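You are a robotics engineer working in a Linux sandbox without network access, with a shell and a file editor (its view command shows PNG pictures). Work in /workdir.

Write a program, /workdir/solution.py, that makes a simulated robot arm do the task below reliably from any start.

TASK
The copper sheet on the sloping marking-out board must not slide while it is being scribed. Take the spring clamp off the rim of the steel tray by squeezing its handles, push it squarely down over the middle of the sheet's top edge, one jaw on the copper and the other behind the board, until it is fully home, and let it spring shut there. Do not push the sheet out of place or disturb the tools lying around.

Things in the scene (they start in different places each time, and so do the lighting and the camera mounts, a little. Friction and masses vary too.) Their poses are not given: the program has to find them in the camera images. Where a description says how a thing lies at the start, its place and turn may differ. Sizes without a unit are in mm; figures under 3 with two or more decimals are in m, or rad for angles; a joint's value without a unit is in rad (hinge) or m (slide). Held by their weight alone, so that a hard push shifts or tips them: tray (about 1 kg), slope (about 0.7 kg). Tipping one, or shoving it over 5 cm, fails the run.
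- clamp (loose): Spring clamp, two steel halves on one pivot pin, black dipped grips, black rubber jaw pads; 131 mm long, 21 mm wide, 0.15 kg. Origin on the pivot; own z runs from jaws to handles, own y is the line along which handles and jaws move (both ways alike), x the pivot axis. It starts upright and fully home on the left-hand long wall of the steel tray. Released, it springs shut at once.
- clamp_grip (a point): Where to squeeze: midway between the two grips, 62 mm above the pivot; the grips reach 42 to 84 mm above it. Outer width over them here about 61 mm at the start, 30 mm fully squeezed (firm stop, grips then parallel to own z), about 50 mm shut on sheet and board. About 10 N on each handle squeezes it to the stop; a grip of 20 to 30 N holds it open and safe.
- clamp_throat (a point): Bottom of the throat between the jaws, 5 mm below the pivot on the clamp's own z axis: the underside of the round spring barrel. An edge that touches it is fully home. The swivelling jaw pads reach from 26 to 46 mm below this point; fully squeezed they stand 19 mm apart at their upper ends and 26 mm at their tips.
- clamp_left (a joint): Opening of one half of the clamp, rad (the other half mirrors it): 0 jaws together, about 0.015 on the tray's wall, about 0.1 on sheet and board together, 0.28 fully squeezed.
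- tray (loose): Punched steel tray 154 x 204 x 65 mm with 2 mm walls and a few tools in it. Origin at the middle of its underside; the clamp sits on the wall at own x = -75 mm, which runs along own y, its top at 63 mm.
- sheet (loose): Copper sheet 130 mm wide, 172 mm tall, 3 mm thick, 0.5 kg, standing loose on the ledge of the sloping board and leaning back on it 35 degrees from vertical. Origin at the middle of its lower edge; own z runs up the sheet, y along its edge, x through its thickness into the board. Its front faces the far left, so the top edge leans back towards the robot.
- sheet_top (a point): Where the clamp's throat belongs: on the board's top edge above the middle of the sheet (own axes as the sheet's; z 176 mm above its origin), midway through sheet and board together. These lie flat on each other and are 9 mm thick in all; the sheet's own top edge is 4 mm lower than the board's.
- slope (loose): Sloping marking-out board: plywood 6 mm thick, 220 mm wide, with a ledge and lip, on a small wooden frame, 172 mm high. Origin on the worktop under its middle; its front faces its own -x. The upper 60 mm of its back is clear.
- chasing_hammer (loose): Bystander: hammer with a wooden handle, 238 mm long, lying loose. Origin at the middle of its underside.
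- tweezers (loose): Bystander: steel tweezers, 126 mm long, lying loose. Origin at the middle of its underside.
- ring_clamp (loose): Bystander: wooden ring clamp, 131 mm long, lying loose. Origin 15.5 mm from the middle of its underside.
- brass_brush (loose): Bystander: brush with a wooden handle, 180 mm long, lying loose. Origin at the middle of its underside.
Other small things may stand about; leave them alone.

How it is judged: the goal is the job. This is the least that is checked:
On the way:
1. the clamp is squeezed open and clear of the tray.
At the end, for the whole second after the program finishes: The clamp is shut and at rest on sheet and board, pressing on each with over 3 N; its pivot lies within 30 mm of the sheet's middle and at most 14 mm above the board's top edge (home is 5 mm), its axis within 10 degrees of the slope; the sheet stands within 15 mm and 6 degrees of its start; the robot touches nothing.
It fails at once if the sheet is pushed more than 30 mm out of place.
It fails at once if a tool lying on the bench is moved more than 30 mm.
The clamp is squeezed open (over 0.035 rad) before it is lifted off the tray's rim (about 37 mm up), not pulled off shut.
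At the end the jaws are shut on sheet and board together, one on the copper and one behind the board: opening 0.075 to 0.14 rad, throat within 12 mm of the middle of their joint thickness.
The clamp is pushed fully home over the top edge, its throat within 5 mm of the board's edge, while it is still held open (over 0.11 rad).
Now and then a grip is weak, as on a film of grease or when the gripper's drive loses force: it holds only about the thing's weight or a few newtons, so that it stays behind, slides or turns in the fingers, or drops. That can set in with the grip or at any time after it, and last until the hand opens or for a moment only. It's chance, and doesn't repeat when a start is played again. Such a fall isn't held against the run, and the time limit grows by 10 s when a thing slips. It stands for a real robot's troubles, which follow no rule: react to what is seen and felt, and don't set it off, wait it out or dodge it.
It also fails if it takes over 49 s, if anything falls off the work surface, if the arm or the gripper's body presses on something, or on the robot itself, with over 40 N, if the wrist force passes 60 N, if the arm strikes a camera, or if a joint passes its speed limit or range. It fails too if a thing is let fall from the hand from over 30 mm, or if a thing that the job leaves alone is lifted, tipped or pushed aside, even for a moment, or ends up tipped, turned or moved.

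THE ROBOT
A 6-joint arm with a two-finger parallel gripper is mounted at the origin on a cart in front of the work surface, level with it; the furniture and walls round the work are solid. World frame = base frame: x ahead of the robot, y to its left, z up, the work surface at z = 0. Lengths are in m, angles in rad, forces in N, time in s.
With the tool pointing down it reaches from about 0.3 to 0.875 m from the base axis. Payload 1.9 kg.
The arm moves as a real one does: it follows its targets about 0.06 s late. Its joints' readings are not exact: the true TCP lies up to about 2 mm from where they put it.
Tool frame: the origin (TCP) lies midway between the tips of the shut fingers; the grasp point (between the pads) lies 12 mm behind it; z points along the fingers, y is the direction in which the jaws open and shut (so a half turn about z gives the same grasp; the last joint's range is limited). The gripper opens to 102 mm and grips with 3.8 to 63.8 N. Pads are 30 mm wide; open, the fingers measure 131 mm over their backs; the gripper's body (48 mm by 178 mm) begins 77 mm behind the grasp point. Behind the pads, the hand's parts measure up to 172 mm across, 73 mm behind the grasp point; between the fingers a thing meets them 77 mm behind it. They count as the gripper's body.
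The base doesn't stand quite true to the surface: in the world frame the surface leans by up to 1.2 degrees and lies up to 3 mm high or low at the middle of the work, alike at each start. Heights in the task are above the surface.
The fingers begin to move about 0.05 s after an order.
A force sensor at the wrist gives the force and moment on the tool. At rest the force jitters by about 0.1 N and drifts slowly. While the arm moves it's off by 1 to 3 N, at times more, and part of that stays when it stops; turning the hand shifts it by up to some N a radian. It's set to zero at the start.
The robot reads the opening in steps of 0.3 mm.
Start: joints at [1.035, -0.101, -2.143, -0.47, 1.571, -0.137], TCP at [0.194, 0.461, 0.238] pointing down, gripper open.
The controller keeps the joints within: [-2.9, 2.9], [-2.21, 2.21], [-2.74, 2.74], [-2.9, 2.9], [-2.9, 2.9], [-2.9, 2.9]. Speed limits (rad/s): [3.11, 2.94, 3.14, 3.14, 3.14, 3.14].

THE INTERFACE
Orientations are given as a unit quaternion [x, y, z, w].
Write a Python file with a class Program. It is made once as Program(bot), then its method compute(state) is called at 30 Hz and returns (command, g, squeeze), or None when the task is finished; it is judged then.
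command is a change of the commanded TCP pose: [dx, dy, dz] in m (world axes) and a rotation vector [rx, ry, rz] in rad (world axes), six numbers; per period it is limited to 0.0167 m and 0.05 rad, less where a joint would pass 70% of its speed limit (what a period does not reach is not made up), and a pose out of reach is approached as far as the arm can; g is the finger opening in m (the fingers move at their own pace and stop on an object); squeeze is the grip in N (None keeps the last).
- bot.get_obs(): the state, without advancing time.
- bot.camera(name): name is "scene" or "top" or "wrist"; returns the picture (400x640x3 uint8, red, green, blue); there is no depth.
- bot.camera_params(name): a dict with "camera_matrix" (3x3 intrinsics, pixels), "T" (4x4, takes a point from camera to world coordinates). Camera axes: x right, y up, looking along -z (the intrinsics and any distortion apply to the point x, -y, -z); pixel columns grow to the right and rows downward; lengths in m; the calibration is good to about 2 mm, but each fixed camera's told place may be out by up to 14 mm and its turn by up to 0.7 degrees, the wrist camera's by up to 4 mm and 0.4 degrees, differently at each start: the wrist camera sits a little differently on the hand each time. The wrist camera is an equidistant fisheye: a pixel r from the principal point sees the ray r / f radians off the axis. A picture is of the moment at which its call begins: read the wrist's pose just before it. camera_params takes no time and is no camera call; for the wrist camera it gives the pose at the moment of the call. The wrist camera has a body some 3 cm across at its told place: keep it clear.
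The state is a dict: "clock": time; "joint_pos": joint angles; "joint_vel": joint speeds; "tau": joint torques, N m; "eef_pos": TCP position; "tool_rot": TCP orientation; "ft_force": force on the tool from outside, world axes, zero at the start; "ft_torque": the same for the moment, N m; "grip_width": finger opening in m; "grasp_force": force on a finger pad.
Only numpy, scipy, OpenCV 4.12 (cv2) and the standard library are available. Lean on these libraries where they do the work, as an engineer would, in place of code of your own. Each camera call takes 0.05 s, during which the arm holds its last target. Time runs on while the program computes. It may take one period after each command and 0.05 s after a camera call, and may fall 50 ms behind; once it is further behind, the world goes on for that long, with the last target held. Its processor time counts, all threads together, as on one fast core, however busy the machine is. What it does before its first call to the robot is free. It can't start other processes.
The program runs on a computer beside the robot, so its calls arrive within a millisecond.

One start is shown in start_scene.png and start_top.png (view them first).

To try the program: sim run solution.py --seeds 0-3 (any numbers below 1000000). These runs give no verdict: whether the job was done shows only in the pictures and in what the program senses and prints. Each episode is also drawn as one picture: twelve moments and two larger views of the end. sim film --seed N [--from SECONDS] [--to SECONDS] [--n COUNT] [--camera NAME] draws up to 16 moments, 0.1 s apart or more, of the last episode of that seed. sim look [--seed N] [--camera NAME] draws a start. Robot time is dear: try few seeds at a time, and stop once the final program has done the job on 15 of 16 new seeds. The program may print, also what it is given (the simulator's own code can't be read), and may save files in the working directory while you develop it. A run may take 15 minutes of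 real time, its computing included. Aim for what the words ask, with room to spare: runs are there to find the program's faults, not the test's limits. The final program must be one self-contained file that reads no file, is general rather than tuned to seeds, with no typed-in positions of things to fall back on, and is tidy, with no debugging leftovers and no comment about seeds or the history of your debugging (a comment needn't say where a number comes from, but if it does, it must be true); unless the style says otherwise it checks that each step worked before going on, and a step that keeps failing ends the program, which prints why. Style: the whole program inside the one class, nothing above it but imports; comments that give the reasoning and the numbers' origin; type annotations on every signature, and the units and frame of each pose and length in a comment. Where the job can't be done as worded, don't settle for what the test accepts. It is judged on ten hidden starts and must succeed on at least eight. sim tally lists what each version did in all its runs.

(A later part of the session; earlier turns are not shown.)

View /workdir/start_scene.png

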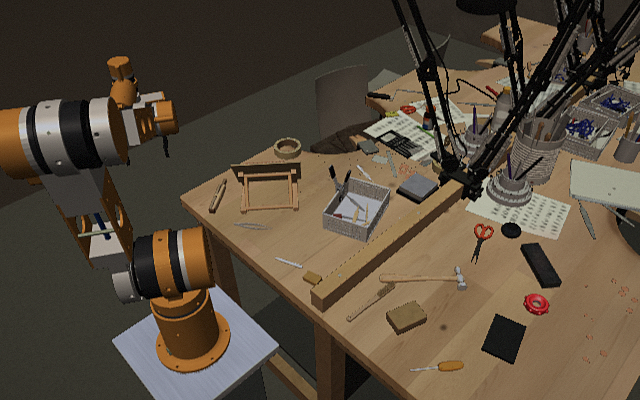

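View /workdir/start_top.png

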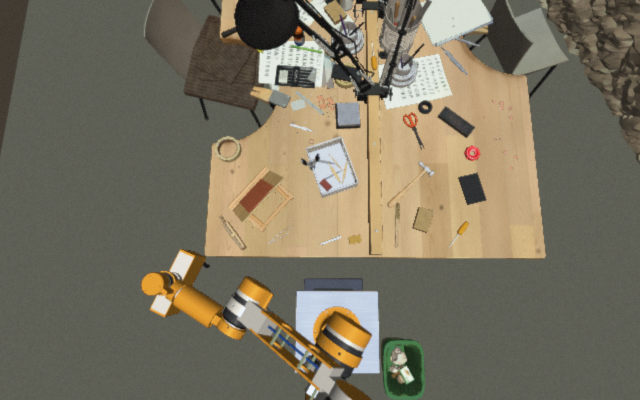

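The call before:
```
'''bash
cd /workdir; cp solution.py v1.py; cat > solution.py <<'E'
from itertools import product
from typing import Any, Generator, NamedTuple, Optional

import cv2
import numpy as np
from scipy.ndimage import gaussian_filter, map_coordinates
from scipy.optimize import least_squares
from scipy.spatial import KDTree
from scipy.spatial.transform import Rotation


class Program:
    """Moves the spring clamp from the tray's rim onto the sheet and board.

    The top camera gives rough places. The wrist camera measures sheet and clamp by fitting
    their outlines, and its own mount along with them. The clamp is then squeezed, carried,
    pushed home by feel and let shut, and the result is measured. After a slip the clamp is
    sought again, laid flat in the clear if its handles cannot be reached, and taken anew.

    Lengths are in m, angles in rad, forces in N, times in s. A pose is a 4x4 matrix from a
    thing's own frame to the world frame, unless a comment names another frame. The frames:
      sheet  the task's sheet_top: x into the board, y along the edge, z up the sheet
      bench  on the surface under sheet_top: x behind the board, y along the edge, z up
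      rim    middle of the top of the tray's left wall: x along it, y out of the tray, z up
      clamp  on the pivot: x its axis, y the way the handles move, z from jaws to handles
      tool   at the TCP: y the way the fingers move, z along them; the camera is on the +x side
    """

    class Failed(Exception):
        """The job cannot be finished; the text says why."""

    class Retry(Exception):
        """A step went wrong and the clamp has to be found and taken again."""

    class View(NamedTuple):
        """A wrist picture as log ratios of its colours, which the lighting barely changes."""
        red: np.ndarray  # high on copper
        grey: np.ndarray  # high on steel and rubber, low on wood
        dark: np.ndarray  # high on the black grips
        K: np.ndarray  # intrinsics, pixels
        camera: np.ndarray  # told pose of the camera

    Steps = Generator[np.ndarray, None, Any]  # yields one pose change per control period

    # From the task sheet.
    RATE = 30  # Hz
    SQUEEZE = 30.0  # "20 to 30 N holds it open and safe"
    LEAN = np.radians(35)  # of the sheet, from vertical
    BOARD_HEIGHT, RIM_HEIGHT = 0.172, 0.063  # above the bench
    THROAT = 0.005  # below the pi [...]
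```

```text
d/r_21798540.pkl [np.float64(1.0), np.float64(1.0), np.float64(1.0), np.float64(1.0)] [[0.41, -0.68], [0.41, 0.12], [0.45, -0.03]]
   choose 28 cost 0.58 pen 0 room [0.105 0.097 0.069 0.164 0.142 0.074 0.128 0.133] q3 -2.33 q6 [-0.4 -0.4 -0.4 -0.4  0.5  0.6  0.5  0.6]
   t 0.016878843307495117
At 19.0 s the clamp is -2.0 mm off the edge, 0.4 mm from the middle, 1.2 mm across and 1.4 degrees askew
[np.float64(0.88), np.float64(1.0)]
d/r_21805845.pkl [np.float64(1.0), np.float64(1.0), np.float64(1.0), np.float64(1.0)] [[0.39, -0.66], [0.69, -0.27], [0.41, 0.09]]
   choose 28 cost 1.68 pen 0.6 room [0.04  0.007 0.006 0.124 0.137 0.069 0.113 0.091] q3 -2.41 q6 [ 0.  -0.  -0.   0.   1.6  1.6  1.6  1.7]
   t 0.018442392349243164
At 20.5 s the clamp is -0.6 mm off the edge, -2.7 mm from the middle, 0.2 mm across and 2.5 degrees askew
[np.float64(0.83), np.float64(1.0)]
d/r_21811125.pkl [np.float64(1.0), np.float64(1.0), np.float64(1.0), np.float64(1.0)] [[0.41, -0.67], [0.71, 0.23], [0.7, 0.09]]
   choose 28 cost 0.66 pen 0 room [0.025 0.01  0.01  0.13  0.142 0.074 0.128 0.133] q3 -2.55 q6 [0.4 0.4 0.4 0.4 1.5 1.5 1.5 1.6]
   t 0.01695990562438965
At 19.7 s the clamp is -1.1 mm off the edge, -1.8 mm from the middle, 0.9 mm across and 1.9 degrees askew
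[np.float64(0.84), np.float64(1.0)]
d/r_21816173.pkl [np.float64(1.0), np.float64(0.99), np.float64(1.0), np.float64(1.0)] [[0.4, -0.66], [0.43, 0.09], [0.45, -0.04]]
   choose 28 cost 0.71 pen 0 room [0.048 0.041 0.026 0.136 0.142 0.074 0.128 0.133] q3 -2.59 q6 [-0.1 -0.1 -0.1 -0.1  0.9  0.9  0.9  1. ]
   t 0.016086101531982422
At 18.8 s the clamp is -2.4 mm off the edge, -0.7 mm from the middle, 0.5 mm across and 1.1 degrees askew
[np.float64(0.76), np.float64(1.0)]
d/r_21821004.pkl [np.float64(1.0), np.float64(1.0), np.float64(1.0), np.float64(1.0)] [[0.4, -0.68], [0.41, 0.31], [0.47, 0.41]]
   choose 28 cost inf pen 0 room [0.023 0.    0.    0.129 0.142 0.074 0.128 0.133] q3 -2.41 q6 [0.5 0.5 0.5 0.5 1.2 1.3 1.2 1.3]
   t 0.015329837799072266
At 19.5 s the clamp is -0.9 mm off the edge, -1.9 mm from the middle, -0.0 mm across and 2.0 degrees askew
[np.float64(0.85), np.float64(1.0)]
d/r_21825908.pkl [np.float64(1.0), np.float64(1.0), np.float64(1.0), np.float64(1.0)] [[0.41, -0.66], [0.72, 0.21], [0.59, -0.42]]
   choose 28 cost 0.65 pen 0 room [0.081 0.077 0.056 0.151 0.142 0.074 0.128 0.133] q3 -2.49 q6 [-0.1 -0.1 -0.1 -0.1  0.9  0.9  0.9  1. ]
   t 0.012832403182983398
At 19.3 s the clamp is -2.7 mm off the edge, -0.4 mm from the middle, 0.5 mm across and 1.0 degrees askew
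[np.float64(0.86), np.float64(1.0)]
d/r_21830886.pkl [np.float64(1.0), np.float64(1.0), np.float64(1.0), np.float64(1.0)] [[0.41, -0.66], [0.72, 0.25], [0.71, -0.27]]
   choose 28 cost 0.66 pen 0 room [0.102 0.094 0.063 0.164 0.142 0.074 0.128 0.133] q3 -2.5 q6 [0.4 0.4 0.4 0.4 1.2 1.2 1.2 1.3]
   t 0.013942956924438477
At 19.2 s the clamp is -4.1 mm off the edge, -2.0 mm from the middle, 1.3 mm across and 1.8 degrees askew
[np.float64(0.88), np.float64(1.0)]
d/r_21857770.pkl [np.float64(1.0), np.float64(1.0), np.float64(1.0), np.float64(1.0)] [[0.4, -0.66], [0.7, -0.27], [0.58, -0.27]]
   choose 28 cost 0.68 pen 0 room [0.037 0.028 0.025 0.133 0.142 0.074 0.128 0.133] q3 -2.49 q6 [0.  0.  0.  0.1 1.4 1.4 1.4 1.5]
   t 0.01653432846069336
[0.4923 0.2607 0.0223] [0.1794 0.8811 0.4375] [np.float64(0.63)] 0.4492354393005371 True
   rest [ 0.5733 -0.281   0.0191] [ 0.1994  0.9797 -0.0203] 0.12
   choose 32 cost inf pen 0.0 room [ 0.12   0.055  0.005  0.113  0.188 -0.027] q3 -2.68 q6 [ 3.   3.1 -3.1 -3.1  1.2  1.2]
Failed('the clamp has fallen where the hand cannot get at it') [np.float64(1.0), np.float64(1.0), np.float64(1.0), np.float64(1.0), np.float64(0.63)]
d/r_21862060.pkl [np.float64(1.0), np.float64(1.0), np.float64(1.0), np.float64(1.0)] [[0.4, -0.66], [0.73, 0.26], [0.71, -0.27]]
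   choose 28 cost 0.70 pen 0 room [0.062 0.057 0.039 0.142 0.142 0.074 0.128 0.133] q3 -2.57 q6 [-0.1 -0.1 -0.1 -0.1  0.9  1.   1.   1. ]
   t 0.018375396728515625
[ 0.4858  0.2974 -0.021 ] [0.9804 0.0972 0.1716] [np.float64(0.51), np.float64(0.76)] 0.6209650039672852 True
   rest [0.7357 0.2456 0.0078] [-0.1438  0.9894 -0.0189] 0.13
   choose 40 cost inf pen 0.0 room [ 0.041  0.002 -0.022  0.075  0.116  0.011] q3 -2.28 q6 [1.9 1.9 1.9 1.8 1.7 1.7]
Failed('the clamp has fallen where the hand cannot get at it') [np.float64(1.0), np.float64(1.0), np.float64(1.0), np.float64(1.0), np.float64(0.51), np.float64(0.76)]
d/r_21866355.pkl [np.float64(1.0), np.float64(1.0), np.float64(1.0), np.float64(1.0)] [[0.4, -0.68], [0.68, -0.26], [0.36, -0.59]]
   choose 28 cost 0.66 pen 0 room [0.051 0.045 0.033 0.137 0.142 0.074 0.128 0.133] q3 -2.43 q6 [0.1 0.1 0.1 0.1 1.4 1.4 1.4 1.5]
   t 0.022614002227783203
[0.4655 0.273  0.0266] [-0.0158  0.9121  0.4096] [np.float64(0.85)] 0.40458202362060547 True
   rest [ 0.6812 -0.2772  0.0175] [ 0.2005  0.9795 -0.0169] 0.12
   choose 40 cost inf pen 0.0 room [ 0.134  0.067  0.022  0.153  0.187 -0.027] q3 -2.66 q6 [2.9 3.  3.  3.  1.2 1.2]
Failed('the clamp has fallen where the hand cannot get at it') [np.float64(1.0), np.float64(1.0), np.float64(1.0), np.float64(1.0), np.float64(0.85)]
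d/r_21871383.pkl [np.float64(1.0), np.float64(0.97), np.float64(1.0), np.float64(1.0)] [[0.4, -0.67], [0.7, 0.24], [0.49, 0.15]]
   choose 28 cost 0.75 pen 0 room [0.135 0.102 0.069 0.185 0.142 0.074 0.128 0.133] q3 -2.53 q6 [-0.2 -0.2 -0.2 -0.2  1.3  1.3  1.3  1.4]
   t 0.021216869354248047
   rest [0.6988 0.253  0.0068] [-0.0432 -0.9989  0.0179] 0.14
   choose 2 cost 0.44 pen 0 room [0.14  0.049 0.04  0.043 0.041 0.048 0.011] q3 -1.57 q6 [-1.2 -1.2 -1.2 -1.3 -1.3 -1.3 -1.4]
```

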